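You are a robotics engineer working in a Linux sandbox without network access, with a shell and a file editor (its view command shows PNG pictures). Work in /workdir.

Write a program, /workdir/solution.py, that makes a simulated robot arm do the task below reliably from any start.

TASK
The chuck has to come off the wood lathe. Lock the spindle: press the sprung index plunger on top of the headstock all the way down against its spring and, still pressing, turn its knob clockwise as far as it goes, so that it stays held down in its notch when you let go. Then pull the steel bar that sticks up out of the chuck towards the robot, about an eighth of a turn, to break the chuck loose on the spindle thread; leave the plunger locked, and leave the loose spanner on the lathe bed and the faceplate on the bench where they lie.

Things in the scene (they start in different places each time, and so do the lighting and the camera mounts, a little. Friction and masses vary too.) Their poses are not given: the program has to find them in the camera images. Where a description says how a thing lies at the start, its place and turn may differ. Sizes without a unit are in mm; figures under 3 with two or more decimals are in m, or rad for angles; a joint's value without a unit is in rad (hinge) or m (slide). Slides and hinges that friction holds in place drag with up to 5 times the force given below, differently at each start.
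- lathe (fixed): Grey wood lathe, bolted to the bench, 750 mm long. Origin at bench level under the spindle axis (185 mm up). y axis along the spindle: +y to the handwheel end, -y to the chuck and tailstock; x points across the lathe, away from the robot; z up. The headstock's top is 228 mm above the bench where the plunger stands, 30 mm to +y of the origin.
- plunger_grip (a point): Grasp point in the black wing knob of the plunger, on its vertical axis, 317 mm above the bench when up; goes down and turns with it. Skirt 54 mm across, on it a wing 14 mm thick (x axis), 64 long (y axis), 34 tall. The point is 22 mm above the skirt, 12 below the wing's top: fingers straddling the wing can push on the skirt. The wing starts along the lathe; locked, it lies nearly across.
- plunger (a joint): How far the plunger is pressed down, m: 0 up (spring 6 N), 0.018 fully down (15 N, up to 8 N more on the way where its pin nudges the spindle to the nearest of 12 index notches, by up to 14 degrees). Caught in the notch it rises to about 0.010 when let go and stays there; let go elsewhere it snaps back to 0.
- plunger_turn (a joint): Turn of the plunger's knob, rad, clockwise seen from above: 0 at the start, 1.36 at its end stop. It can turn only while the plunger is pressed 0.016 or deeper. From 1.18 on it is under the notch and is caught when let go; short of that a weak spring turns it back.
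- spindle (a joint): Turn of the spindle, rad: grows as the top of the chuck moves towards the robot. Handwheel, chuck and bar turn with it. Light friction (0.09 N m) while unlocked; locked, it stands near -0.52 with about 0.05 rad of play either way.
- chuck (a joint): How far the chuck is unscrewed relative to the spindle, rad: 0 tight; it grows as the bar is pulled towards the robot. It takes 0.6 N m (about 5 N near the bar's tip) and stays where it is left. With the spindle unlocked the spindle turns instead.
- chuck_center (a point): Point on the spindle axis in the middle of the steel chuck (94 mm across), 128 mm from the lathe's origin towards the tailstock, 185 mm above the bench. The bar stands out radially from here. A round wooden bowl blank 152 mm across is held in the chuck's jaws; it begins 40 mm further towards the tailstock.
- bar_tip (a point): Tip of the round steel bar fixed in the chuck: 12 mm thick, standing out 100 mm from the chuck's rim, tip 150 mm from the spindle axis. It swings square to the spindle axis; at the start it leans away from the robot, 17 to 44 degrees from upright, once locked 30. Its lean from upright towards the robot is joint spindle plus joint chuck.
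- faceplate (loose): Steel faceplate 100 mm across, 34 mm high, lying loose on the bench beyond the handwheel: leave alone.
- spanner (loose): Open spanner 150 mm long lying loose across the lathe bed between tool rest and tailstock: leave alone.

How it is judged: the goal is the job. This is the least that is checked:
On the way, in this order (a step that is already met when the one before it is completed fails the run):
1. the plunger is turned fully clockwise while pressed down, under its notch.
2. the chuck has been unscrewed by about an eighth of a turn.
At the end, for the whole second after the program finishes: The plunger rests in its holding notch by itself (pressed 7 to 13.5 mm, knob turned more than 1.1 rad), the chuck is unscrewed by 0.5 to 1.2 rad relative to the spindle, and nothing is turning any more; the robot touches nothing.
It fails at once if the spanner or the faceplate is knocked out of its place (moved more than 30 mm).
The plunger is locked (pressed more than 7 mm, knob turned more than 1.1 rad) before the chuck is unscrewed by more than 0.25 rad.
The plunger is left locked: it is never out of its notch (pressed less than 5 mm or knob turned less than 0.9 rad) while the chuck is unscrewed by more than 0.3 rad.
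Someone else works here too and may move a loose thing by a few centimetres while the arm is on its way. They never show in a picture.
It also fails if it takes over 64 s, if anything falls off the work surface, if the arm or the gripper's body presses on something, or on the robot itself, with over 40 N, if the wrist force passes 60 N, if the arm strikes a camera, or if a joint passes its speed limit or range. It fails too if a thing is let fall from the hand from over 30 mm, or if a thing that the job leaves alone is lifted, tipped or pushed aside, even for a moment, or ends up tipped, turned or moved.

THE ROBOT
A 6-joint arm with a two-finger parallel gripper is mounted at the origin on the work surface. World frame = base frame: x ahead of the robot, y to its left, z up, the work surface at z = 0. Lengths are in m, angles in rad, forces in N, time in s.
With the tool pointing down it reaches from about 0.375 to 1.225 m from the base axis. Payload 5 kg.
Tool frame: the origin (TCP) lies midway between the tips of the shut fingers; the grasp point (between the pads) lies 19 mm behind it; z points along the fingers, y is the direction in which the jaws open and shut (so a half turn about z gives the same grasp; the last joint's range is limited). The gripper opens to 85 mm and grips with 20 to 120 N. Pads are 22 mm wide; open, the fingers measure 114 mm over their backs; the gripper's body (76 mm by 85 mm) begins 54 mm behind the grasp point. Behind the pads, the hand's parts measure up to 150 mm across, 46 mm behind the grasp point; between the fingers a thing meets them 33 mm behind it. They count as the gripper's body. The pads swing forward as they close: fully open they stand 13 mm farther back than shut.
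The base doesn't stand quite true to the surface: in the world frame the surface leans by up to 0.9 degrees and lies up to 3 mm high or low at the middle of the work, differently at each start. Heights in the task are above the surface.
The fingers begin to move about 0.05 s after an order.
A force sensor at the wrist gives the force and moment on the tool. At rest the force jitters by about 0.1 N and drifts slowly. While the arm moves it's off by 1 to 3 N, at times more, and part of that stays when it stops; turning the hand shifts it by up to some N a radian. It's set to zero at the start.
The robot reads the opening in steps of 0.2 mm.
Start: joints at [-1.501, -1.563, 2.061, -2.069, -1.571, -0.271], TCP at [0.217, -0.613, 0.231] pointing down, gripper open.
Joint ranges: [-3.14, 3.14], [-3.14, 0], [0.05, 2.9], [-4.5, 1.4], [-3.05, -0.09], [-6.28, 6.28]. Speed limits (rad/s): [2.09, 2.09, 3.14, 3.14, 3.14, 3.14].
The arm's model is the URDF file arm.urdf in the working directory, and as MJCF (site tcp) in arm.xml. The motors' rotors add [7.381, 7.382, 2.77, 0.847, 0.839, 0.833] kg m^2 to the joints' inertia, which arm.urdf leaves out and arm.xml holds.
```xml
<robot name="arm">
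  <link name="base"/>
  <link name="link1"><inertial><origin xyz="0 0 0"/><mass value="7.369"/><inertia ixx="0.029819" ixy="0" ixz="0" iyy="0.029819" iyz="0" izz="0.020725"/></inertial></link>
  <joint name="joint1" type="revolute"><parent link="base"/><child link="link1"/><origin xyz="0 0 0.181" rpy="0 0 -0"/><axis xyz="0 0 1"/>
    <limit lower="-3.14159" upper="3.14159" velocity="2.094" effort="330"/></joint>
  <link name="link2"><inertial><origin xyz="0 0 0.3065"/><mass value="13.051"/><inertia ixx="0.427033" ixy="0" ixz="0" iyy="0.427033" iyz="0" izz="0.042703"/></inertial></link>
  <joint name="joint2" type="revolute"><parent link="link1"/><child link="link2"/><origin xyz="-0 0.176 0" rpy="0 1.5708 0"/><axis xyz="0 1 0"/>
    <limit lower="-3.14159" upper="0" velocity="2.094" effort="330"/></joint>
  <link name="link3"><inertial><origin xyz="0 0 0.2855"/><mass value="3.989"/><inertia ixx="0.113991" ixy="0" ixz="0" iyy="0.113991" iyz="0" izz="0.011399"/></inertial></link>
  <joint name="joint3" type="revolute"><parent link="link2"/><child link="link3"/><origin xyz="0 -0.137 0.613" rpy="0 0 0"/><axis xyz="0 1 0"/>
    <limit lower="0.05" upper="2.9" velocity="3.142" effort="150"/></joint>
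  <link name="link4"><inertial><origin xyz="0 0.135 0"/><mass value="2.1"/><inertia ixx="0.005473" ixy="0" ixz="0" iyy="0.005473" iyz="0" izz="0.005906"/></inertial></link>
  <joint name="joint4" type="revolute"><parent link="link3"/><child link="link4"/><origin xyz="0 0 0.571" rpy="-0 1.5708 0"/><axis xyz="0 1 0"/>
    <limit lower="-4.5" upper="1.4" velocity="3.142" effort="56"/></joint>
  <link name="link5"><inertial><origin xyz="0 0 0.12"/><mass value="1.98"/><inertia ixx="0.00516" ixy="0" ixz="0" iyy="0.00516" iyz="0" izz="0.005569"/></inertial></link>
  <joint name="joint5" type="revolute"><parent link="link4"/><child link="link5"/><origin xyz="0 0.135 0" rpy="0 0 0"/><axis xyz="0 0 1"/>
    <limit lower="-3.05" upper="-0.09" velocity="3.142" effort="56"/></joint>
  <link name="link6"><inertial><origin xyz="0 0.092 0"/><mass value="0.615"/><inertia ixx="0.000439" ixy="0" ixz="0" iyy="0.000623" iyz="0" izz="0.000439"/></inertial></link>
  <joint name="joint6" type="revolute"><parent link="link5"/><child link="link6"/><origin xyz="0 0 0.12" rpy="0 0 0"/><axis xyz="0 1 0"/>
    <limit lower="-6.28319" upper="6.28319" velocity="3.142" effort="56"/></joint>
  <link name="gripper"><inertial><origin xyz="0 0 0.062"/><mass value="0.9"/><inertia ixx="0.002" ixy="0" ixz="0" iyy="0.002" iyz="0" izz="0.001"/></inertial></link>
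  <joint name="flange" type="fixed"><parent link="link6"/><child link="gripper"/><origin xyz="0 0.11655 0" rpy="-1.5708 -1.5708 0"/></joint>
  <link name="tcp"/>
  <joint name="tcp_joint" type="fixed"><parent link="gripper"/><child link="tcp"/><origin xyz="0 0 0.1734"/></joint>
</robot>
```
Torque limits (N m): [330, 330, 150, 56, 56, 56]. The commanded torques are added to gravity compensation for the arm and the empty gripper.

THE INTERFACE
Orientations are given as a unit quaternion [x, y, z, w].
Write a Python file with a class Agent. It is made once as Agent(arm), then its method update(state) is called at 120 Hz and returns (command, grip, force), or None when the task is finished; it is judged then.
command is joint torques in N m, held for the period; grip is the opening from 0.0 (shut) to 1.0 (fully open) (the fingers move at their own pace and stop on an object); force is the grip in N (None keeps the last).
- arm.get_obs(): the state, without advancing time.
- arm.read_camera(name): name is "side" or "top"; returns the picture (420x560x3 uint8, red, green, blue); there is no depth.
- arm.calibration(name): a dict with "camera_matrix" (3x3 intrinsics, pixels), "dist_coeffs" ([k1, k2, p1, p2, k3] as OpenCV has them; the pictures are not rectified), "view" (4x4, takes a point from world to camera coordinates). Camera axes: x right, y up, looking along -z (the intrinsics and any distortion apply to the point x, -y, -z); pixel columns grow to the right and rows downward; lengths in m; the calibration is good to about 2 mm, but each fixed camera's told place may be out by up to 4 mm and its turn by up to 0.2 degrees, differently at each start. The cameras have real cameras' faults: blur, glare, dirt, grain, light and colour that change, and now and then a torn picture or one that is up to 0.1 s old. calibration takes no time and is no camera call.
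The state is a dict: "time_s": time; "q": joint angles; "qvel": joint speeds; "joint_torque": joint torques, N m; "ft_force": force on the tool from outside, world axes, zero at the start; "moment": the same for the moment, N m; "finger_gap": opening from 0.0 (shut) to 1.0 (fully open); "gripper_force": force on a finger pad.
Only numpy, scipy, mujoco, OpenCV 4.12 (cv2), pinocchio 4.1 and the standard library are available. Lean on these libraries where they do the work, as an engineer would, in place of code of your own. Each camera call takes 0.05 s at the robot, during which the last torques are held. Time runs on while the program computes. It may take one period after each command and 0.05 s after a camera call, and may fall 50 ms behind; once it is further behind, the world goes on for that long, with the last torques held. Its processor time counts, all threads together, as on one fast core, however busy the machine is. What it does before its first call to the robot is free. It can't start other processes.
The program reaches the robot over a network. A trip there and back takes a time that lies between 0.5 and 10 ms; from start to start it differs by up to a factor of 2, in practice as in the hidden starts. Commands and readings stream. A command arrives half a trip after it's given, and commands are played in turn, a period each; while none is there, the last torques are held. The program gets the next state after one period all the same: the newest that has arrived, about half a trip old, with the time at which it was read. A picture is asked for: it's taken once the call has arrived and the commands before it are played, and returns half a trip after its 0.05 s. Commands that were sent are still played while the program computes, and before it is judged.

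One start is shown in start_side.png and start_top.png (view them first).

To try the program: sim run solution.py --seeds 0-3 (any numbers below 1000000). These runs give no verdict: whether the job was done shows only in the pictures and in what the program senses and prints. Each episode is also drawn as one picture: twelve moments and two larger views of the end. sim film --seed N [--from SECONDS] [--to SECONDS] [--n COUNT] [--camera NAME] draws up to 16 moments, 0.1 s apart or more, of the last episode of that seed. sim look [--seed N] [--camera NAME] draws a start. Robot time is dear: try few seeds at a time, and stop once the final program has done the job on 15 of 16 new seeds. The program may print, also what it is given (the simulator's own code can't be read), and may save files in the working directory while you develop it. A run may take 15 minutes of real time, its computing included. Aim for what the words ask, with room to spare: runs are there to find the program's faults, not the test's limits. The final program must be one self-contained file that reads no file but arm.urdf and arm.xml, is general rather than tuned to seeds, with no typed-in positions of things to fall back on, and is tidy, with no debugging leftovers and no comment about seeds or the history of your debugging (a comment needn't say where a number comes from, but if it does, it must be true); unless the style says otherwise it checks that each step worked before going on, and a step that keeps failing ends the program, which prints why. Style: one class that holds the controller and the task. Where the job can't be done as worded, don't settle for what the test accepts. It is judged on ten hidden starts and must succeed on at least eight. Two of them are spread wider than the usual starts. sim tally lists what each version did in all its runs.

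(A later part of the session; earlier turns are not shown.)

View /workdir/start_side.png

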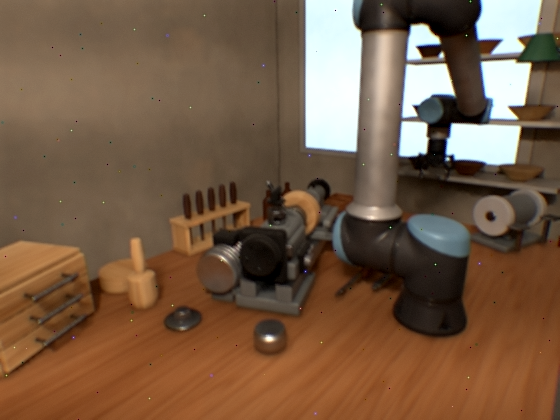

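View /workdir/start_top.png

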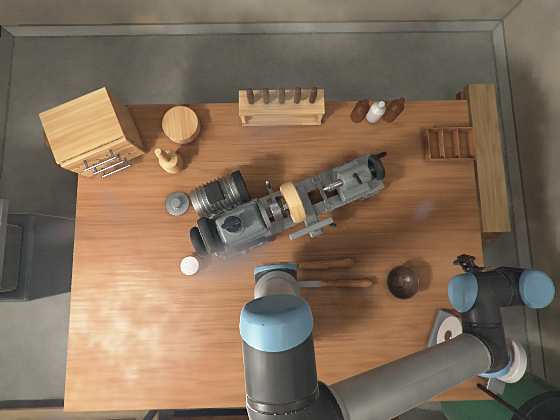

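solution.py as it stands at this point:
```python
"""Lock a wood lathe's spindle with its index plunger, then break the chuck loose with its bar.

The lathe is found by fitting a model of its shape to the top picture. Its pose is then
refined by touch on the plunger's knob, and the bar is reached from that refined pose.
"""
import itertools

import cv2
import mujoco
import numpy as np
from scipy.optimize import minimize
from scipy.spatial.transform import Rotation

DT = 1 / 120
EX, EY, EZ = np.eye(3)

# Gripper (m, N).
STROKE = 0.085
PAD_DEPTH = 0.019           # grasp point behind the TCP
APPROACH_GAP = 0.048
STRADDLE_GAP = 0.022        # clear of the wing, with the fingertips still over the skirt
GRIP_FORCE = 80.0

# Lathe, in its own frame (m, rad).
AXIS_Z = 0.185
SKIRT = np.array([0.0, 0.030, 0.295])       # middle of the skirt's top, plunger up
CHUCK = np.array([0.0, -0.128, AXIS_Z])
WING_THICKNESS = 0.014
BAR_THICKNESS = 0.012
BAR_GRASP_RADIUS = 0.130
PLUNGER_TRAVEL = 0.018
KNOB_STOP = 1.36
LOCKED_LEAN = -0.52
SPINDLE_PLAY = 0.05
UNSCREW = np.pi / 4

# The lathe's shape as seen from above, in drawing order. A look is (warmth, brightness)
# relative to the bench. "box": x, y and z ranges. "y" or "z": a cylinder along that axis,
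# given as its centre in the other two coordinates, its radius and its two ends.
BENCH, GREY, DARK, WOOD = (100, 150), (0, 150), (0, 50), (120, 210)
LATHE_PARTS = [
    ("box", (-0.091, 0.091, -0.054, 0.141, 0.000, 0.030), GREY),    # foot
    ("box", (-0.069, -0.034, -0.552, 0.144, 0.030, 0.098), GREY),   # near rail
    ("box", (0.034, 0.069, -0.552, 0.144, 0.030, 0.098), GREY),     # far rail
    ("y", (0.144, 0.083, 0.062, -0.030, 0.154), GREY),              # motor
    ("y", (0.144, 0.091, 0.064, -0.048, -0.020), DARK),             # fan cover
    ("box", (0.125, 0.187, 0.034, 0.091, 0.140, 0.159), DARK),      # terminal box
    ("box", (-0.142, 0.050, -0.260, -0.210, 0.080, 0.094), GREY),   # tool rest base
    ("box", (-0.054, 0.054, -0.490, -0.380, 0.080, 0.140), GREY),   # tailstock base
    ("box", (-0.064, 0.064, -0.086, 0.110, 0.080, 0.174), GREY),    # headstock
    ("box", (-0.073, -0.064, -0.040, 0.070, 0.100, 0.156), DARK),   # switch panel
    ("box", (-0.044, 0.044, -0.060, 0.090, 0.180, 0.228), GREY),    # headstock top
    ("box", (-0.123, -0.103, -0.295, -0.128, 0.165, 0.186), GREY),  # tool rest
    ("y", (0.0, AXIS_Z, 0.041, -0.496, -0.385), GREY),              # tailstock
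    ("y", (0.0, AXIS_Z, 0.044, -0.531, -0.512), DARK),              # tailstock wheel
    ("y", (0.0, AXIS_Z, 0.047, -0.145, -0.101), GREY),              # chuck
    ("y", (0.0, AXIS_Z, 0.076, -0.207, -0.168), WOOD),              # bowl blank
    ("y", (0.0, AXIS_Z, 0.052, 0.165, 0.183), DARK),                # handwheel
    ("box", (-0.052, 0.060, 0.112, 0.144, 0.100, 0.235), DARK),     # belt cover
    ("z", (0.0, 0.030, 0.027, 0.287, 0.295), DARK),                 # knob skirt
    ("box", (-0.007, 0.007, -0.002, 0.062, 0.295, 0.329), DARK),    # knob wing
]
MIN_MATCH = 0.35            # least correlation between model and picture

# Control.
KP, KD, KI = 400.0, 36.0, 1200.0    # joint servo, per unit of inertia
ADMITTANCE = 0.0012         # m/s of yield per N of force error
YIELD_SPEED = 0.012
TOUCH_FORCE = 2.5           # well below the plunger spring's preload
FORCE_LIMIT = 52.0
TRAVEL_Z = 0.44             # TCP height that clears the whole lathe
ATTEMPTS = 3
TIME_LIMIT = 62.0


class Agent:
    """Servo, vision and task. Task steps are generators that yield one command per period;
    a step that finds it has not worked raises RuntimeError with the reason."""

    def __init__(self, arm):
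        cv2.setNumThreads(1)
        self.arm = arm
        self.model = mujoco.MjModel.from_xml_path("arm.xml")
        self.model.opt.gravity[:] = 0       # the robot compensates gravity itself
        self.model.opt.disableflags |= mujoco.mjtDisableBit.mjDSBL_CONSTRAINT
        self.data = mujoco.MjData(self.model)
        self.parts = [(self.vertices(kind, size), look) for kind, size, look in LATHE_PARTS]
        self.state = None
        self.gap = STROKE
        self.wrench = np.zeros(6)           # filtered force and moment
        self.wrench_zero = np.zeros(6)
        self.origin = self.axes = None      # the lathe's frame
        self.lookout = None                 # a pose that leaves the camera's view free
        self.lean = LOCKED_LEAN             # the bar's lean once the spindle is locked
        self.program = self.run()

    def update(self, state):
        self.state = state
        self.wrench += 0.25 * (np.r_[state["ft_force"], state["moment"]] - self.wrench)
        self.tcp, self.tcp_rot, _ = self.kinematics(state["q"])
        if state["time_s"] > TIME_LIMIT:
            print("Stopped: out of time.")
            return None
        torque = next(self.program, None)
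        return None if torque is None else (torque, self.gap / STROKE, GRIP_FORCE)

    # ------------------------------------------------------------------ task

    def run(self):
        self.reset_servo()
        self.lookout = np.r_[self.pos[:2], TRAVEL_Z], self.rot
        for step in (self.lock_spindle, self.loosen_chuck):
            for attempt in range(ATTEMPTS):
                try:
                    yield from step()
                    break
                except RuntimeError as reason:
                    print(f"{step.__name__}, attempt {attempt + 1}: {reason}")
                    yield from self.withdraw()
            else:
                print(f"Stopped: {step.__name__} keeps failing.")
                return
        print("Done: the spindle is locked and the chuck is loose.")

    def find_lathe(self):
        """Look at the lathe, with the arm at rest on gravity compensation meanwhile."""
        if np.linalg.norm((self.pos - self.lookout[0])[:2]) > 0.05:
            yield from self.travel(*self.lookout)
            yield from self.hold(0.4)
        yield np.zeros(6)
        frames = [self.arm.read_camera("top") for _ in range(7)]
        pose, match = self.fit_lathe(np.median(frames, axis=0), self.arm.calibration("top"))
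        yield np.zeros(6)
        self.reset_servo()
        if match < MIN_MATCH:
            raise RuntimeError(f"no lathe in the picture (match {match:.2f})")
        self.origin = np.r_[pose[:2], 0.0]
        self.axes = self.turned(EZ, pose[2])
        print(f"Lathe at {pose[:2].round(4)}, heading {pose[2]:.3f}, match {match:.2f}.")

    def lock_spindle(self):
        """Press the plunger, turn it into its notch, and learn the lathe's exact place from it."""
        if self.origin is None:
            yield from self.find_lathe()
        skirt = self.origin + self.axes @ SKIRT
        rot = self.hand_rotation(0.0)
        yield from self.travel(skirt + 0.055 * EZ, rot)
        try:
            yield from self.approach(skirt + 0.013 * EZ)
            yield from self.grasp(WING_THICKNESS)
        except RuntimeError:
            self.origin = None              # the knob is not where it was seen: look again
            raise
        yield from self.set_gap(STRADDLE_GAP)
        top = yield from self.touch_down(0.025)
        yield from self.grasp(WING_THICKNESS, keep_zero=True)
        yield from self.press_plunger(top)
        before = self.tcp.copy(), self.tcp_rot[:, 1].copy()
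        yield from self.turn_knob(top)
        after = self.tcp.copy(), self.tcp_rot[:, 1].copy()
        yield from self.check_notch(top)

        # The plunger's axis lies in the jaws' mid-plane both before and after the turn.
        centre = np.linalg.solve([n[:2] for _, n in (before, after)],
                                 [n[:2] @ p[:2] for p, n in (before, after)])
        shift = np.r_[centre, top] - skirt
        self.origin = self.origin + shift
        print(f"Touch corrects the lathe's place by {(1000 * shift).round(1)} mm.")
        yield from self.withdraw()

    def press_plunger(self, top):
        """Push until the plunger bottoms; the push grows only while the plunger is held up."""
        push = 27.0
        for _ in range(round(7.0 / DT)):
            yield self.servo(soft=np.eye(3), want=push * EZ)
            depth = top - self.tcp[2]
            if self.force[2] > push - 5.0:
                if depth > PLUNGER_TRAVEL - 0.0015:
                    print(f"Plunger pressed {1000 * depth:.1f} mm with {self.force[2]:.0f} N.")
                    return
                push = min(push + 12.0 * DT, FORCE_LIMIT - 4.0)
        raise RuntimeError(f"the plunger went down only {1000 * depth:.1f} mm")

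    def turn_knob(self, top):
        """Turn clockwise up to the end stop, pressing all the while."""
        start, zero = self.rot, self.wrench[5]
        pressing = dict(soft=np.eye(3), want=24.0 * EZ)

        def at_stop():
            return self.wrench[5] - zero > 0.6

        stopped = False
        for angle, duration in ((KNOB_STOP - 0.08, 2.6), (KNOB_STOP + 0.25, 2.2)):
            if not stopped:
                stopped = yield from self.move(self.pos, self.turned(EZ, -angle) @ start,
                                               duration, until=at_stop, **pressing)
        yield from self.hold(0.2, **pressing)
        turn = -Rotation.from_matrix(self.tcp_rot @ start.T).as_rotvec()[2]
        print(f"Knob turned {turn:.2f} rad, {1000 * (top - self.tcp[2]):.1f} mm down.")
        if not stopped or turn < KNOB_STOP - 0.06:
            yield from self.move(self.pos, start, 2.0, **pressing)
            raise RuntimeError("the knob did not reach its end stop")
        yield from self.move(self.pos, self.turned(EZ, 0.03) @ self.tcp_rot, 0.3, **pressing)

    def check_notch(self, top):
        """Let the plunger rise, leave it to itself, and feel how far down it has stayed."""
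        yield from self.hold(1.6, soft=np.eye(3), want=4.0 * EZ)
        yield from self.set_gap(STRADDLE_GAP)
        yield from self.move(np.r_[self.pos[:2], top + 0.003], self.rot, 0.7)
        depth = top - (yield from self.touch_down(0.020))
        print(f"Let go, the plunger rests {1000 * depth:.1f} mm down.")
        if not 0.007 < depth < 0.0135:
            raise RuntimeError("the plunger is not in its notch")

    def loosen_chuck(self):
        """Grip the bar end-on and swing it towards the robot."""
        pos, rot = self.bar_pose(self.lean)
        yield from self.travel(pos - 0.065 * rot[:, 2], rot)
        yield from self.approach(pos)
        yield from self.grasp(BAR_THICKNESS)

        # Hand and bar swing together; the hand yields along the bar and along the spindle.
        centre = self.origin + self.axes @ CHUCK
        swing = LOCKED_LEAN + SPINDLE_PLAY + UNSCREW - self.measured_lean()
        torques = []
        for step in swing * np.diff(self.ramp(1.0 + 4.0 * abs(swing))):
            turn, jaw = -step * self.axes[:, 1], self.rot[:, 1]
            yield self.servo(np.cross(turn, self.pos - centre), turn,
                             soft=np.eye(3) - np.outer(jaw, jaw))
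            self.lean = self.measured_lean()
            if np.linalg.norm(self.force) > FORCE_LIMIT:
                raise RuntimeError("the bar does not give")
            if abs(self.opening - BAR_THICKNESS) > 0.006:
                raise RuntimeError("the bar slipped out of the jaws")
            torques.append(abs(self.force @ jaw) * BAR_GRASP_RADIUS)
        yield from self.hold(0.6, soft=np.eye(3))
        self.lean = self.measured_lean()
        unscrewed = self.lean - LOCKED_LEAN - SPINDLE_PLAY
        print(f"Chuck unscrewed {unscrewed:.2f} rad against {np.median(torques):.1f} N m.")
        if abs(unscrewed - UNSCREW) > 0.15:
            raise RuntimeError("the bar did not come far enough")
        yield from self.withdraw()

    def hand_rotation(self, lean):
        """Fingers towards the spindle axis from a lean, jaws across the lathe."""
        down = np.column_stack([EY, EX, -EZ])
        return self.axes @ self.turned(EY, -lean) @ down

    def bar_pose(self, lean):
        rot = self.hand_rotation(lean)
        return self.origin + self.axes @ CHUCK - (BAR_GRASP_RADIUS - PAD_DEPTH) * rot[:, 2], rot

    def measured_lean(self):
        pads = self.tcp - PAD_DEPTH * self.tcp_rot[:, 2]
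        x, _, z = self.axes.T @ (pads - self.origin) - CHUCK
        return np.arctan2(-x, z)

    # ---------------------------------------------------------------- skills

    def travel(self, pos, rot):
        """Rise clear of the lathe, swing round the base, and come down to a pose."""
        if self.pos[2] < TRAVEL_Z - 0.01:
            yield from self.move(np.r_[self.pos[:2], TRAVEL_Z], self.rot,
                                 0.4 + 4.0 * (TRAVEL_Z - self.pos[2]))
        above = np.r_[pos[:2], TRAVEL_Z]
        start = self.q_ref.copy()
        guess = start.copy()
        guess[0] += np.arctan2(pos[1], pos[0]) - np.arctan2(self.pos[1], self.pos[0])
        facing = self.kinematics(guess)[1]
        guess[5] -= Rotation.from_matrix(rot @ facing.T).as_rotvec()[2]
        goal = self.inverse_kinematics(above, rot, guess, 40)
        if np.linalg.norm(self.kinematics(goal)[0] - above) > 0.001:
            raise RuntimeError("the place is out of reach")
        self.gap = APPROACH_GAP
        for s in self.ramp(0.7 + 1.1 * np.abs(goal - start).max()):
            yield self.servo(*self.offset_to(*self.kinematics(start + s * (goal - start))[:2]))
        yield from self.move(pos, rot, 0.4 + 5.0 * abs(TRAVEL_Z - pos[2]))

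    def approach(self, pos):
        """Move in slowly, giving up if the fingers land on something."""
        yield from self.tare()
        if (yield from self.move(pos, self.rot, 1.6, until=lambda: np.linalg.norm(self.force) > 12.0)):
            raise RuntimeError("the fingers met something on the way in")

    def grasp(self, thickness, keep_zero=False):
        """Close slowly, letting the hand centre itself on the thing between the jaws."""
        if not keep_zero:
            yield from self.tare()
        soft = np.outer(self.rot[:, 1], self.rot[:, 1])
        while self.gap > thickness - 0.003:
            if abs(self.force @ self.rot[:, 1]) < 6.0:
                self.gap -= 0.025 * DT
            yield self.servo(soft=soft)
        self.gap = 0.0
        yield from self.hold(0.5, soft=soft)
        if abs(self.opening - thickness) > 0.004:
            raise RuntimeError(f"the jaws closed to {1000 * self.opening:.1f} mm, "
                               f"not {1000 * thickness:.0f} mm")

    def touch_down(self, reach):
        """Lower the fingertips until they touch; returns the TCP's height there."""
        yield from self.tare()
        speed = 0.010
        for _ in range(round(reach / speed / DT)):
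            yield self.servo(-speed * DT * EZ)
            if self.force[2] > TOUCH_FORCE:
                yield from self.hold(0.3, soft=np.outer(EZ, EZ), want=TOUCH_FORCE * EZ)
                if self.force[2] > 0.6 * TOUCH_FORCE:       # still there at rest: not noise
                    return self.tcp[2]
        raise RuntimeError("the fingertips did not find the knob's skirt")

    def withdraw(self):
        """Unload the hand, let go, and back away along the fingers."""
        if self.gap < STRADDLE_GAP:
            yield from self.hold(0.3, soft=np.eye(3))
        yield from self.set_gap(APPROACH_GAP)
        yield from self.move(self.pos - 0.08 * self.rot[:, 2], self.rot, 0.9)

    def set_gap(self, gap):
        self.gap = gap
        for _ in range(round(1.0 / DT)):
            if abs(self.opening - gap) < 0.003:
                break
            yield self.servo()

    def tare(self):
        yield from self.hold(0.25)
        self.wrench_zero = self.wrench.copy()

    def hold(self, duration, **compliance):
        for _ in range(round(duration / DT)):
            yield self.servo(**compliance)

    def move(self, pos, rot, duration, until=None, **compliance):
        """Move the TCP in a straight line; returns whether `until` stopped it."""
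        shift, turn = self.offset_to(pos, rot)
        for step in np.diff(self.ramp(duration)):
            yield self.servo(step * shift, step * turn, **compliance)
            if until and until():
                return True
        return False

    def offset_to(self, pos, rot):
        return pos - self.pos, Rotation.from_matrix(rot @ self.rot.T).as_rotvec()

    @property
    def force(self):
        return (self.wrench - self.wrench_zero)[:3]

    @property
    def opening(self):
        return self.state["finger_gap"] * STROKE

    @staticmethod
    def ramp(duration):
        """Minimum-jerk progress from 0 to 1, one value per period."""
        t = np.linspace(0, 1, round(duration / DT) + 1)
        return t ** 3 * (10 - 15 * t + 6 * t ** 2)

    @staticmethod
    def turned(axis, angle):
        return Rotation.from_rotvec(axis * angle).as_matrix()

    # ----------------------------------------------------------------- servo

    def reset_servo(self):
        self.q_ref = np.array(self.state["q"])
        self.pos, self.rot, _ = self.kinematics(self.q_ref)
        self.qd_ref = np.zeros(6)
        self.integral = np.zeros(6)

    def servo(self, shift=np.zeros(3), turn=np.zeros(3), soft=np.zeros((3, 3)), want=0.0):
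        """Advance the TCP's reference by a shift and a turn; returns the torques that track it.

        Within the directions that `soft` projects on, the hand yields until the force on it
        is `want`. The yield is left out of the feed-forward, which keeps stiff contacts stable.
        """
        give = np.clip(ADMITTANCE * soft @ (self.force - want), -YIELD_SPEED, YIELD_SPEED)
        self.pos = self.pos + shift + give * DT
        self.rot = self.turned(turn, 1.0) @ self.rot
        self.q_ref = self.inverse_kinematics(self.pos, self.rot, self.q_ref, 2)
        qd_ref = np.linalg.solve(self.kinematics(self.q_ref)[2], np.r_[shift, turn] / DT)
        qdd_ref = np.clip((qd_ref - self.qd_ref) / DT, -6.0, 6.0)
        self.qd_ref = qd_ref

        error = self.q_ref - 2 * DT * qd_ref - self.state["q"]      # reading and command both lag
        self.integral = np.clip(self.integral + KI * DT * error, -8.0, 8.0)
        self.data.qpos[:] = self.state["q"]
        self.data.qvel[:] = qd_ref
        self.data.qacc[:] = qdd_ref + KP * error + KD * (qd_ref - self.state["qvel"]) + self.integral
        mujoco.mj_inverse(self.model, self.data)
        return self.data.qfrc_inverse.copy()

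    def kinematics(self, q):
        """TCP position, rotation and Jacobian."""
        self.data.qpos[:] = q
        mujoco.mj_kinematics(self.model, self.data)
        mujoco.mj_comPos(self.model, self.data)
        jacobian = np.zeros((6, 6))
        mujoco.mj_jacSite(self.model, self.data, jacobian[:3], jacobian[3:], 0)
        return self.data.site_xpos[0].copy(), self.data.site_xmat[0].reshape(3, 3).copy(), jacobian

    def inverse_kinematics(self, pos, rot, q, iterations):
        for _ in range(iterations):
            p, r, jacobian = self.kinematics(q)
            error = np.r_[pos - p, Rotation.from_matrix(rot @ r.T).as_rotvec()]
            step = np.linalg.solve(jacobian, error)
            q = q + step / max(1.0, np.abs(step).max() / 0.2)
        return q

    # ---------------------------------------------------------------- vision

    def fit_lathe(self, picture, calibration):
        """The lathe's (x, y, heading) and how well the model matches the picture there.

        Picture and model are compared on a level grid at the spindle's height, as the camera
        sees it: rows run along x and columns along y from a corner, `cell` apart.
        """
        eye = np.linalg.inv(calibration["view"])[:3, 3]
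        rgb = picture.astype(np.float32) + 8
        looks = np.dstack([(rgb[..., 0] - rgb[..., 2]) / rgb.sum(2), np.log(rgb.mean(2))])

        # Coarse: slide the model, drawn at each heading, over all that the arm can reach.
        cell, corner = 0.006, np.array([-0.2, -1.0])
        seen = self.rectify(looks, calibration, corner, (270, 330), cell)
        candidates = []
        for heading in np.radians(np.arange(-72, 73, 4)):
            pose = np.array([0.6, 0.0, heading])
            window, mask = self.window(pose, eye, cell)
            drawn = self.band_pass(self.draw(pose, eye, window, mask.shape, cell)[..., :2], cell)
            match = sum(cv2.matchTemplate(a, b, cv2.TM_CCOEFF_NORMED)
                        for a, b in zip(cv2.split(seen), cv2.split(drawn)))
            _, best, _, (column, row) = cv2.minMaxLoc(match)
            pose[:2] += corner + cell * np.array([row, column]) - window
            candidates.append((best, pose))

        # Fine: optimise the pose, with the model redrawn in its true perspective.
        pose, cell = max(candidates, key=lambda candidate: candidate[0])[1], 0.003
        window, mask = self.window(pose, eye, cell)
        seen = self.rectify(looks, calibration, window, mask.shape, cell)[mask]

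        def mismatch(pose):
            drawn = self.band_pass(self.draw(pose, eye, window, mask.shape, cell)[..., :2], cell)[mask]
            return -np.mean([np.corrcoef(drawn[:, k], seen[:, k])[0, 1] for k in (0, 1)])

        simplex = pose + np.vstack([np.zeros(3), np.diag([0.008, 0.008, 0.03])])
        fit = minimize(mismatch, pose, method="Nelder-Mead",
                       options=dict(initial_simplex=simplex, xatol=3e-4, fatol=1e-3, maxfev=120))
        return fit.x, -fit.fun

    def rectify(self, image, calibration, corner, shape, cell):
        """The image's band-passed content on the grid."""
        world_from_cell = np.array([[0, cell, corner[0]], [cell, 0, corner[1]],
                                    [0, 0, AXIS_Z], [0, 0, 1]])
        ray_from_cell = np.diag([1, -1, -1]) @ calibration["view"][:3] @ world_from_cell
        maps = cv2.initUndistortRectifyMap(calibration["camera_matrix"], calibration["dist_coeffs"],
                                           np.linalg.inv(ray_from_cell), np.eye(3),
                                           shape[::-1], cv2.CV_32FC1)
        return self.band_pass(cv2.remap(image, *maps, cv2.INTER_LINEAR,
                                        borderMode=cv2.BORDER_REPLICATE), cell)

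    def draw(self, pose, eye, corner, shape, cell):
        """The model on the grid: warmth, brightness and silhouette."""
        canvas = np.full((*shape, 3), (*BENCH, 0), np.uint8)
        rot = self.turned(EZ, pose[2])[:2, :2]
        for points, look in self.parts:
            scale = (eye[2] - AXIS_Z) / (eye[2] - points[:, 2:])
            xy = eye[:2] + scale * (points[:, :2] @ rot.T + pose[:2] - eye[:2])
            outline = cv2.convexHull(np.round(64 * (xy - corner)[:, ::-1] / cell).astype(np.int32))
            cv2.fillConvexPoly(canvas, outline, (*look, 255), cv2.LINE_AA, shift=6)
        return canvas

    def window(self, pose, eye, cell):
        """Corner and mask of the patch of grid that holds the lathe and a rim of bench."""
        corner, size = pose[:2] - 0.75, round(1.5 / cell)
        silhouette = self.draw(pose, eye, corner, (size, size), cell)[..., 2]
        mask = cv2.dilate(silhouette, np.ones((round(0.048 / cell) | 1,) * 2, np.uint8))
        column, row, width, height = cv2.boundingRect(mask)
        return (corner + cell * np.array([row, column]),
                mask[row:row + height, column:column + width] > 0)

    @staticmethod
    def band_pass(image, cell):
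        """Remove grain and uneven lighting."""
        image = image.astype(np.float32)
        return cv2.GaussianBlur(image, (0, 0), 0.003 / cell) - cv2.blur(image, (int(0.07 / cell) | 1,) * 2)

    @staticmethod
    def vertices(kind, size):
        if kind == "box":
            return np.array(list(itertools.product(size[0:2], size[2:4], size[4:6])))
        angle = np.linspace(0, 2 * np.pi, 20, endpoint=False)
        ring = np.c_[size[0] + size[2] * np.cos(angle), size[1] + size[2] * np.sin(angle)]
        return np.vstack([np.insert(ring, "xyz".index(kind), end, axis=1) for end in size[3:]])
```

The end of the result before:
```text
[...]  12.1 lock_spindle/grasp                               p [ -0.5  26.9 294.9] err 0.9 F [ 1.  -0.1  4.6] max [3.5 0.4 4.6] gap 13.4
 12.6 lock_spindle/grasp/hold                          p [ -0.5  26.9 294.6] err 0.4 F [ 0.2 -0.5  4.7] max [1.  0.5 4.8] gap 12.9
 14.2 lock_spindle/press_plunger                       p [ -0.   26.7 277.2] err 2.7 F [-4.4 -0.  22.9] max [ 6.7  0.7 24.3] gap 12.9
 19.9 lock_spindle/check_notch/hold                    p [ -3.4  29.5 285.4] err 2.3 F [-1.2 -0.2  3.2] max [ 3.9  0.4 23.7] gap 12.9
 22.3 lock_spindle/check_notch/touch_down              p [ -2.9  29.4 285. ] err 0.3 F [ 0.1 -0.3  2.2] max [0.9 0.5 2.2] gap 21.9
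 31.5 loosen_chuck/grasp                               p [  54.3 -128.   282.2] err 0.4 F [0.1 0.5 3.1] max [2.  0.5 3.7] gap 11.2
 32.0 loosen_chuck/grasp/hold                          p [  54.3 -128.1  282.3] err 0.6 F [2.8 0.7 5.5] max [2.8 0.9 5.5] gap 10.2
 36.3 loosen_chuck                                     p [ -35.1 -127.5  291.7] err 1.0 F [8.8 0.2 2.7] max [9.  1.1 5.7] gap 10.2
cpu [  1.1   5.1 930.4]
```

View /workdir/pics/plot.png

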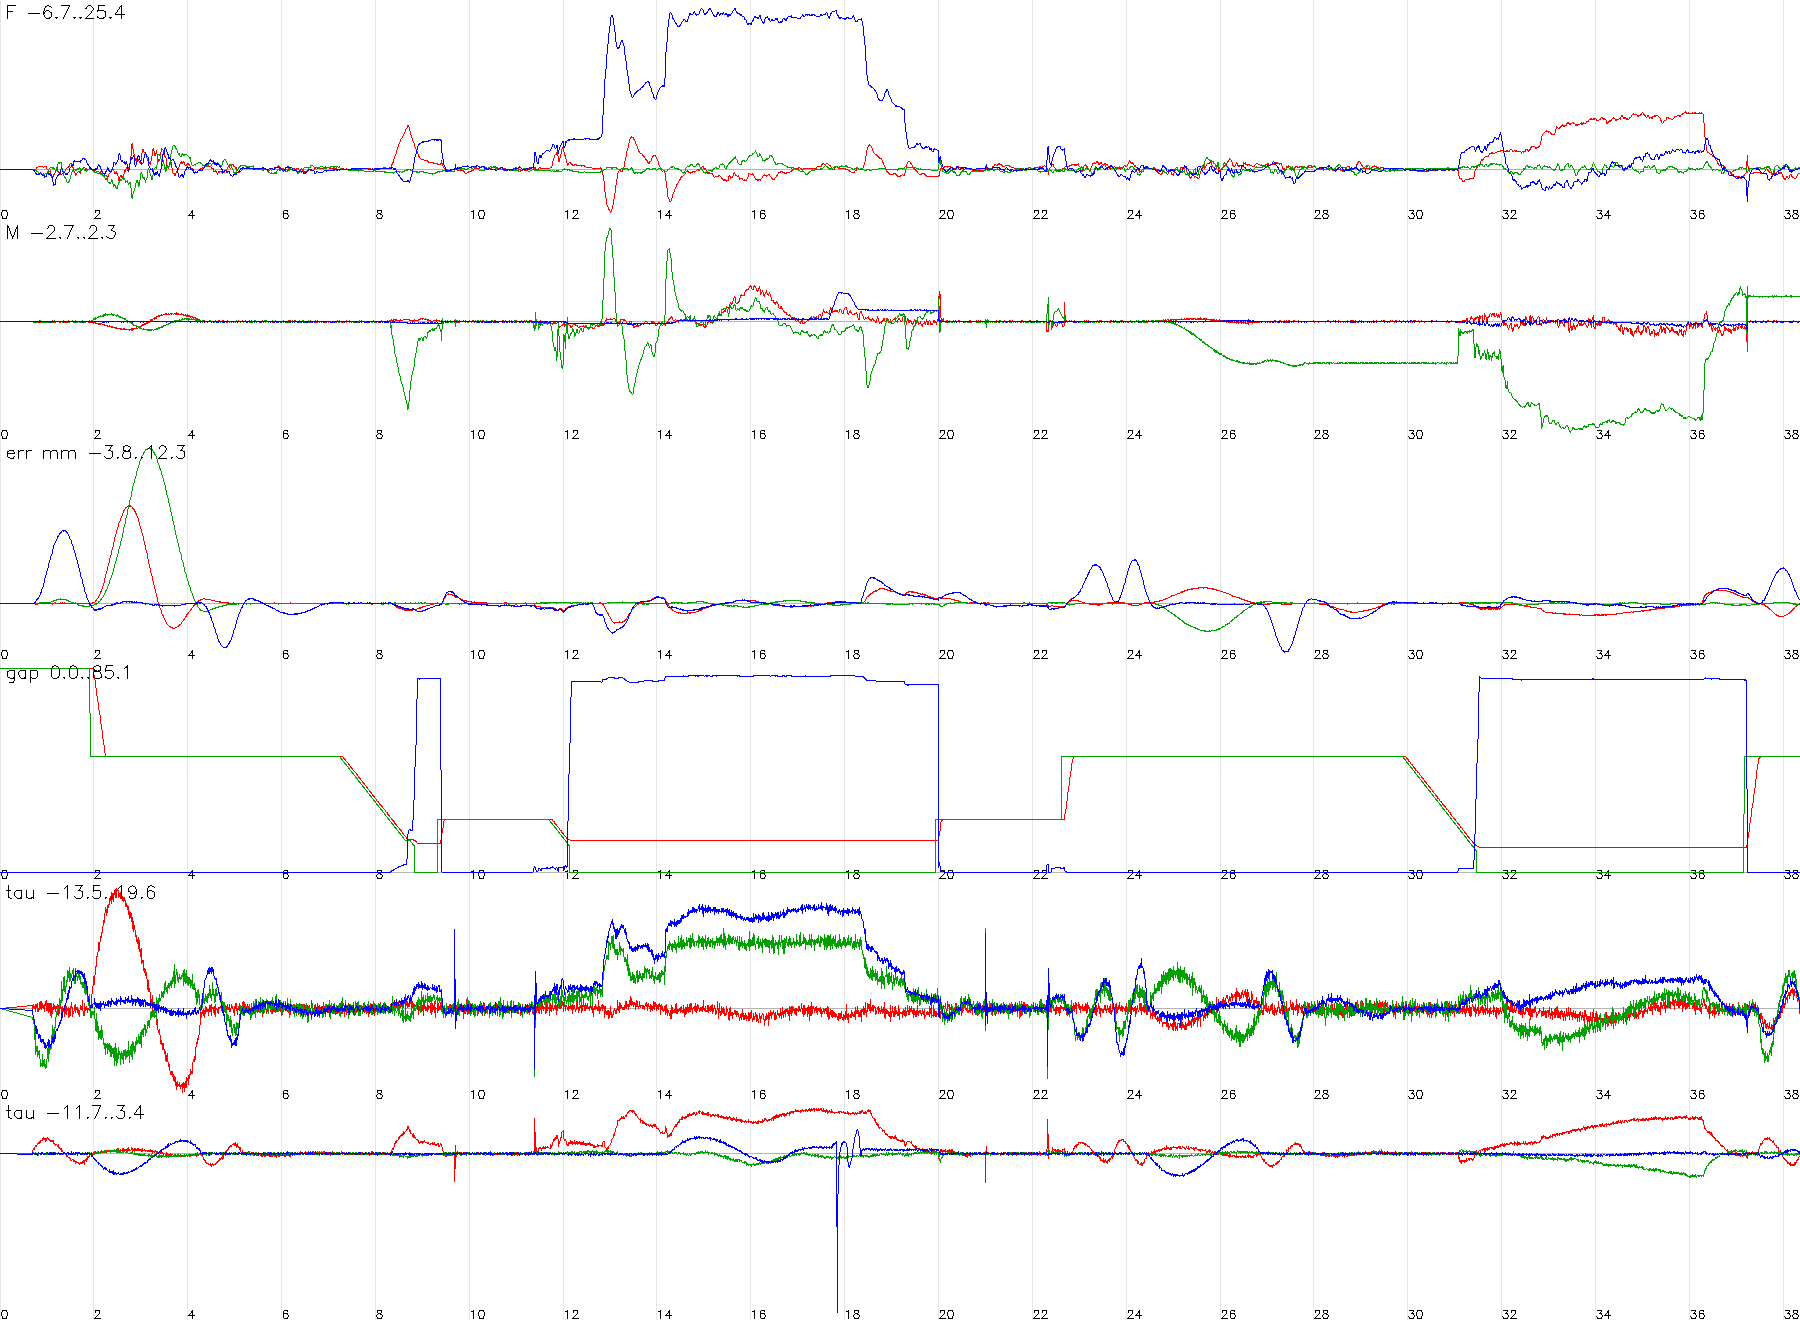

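```bash
cd /workdir; python - <<'E'
s=open('solution.py').read()
def rep(a,b):
    global s
    assert s.count(a)==1,a
    s=s.replace(a,b)
rep('''        push = 27.0
''','''        push = PRESS_FORCE + 3.0
''')
rep('''            if self.force[2] > push - 5.0:
                if depth > PLUNGER_TRAVEL - 0.0015:
                    print(f"Plunger pressed {1000 * depth:.1f} mm with {self.force[2]:.0f} N.")
                    return
''','''            if depth > PLUNGER_TRAVEL - 0.0015 and self.force[2] > PRESS_FORCE - 2.0:
                print(f"Plunger pressed {1000 * depth:.1f} mm with {self.force[2]:.0f} N.")
                return
            if self.force[2] > push - 5.0:
''')
rep('want=24.0 * EZ','want=PRESS_FORCE * EZ')
rep('FORCE_LIMIT = 52.0\n',"PRESS_FORCE = 24.0          # holds the plunger on its bottom stop\nFORCE_LIMIT = 52.0\n")
rep('''        if (yield from self.move(pos, self.rot, 1.6, until=lambda: np.linalg.norm(self.force) > 12.0)):
''','''        blocked = yield from self.move(pos, self.rot, 40.0 * np.linalg.norm(pos - self.pos),
                                       until=lambda: np.linalg.norm(self.force) > 10.0)
        if blocked:
''')
rep('''                print(f"Stopped: {step.__name__} keeps failing.")
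                return
        print("Done: the spindle is locked and the chuck is loose.")
''','''                print(f"Stopped: {step.__name__} keeps failing.")
                break
        else:
            print("Done: the spindle is locked and the chuck is loose.")
        yield from self.hold(0.4)
        yield np.zeros(6)
''')
rep('''            pose = np.array([0.6, 0.0, heading])
''','''            pose = np.array([0.6, 0.0, heading])    # this place only sets the drawing's perspective
''')
rep("        self.state = None\n","        self.state = self.tcp = self.tcp_rot = None\n")
open('solution.py','w').write(s)
E
cat solution.py - > dev/fault.py <<'E'

_fit=Agent.fit_lathe
def bad(s,*a):
    p,m=_fit(s,*a)
    if not hasattr(s,'once'): s.once=1; p=p+[0.027,0,0]
    return p,m
Agent.fit_lathe=bad
E
sim run dev/fault.py --seeds 3
```

```text
seed 3: ran (50.57 s, 0.47 s of it while the program computed)
  peaks (forces smoothed over 0.04 s; joint_speed as a share of its limit): {'wrist_N': 25.4, 'joint_speed': 0.53}
  printed:
    Lathe at [0.5618 0.0898], heading 0.128, match 0.62.
    lock_spindle, attempt 1: the fingers met something on the way in
    Lathe at [0.5348 0.0898], heading 0.128, match 0.62.
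    Plunger pressed 17.9 mm with 22 N.
    Knob turned 1.42 rad, 17.9 mm down.
    Let go, the plunger rests 10.1 mm down.
    Touch corrects the lathe's place by [-3.8  4.9 -1. ] mm.
    Chuck unscrewed 0.78 rad against 1.3 N m.
    Done: the spindle is locked and the chuck is loose.
seed 3 drawn, picture: /workdir/pics/film_22_3.png
1 run
```

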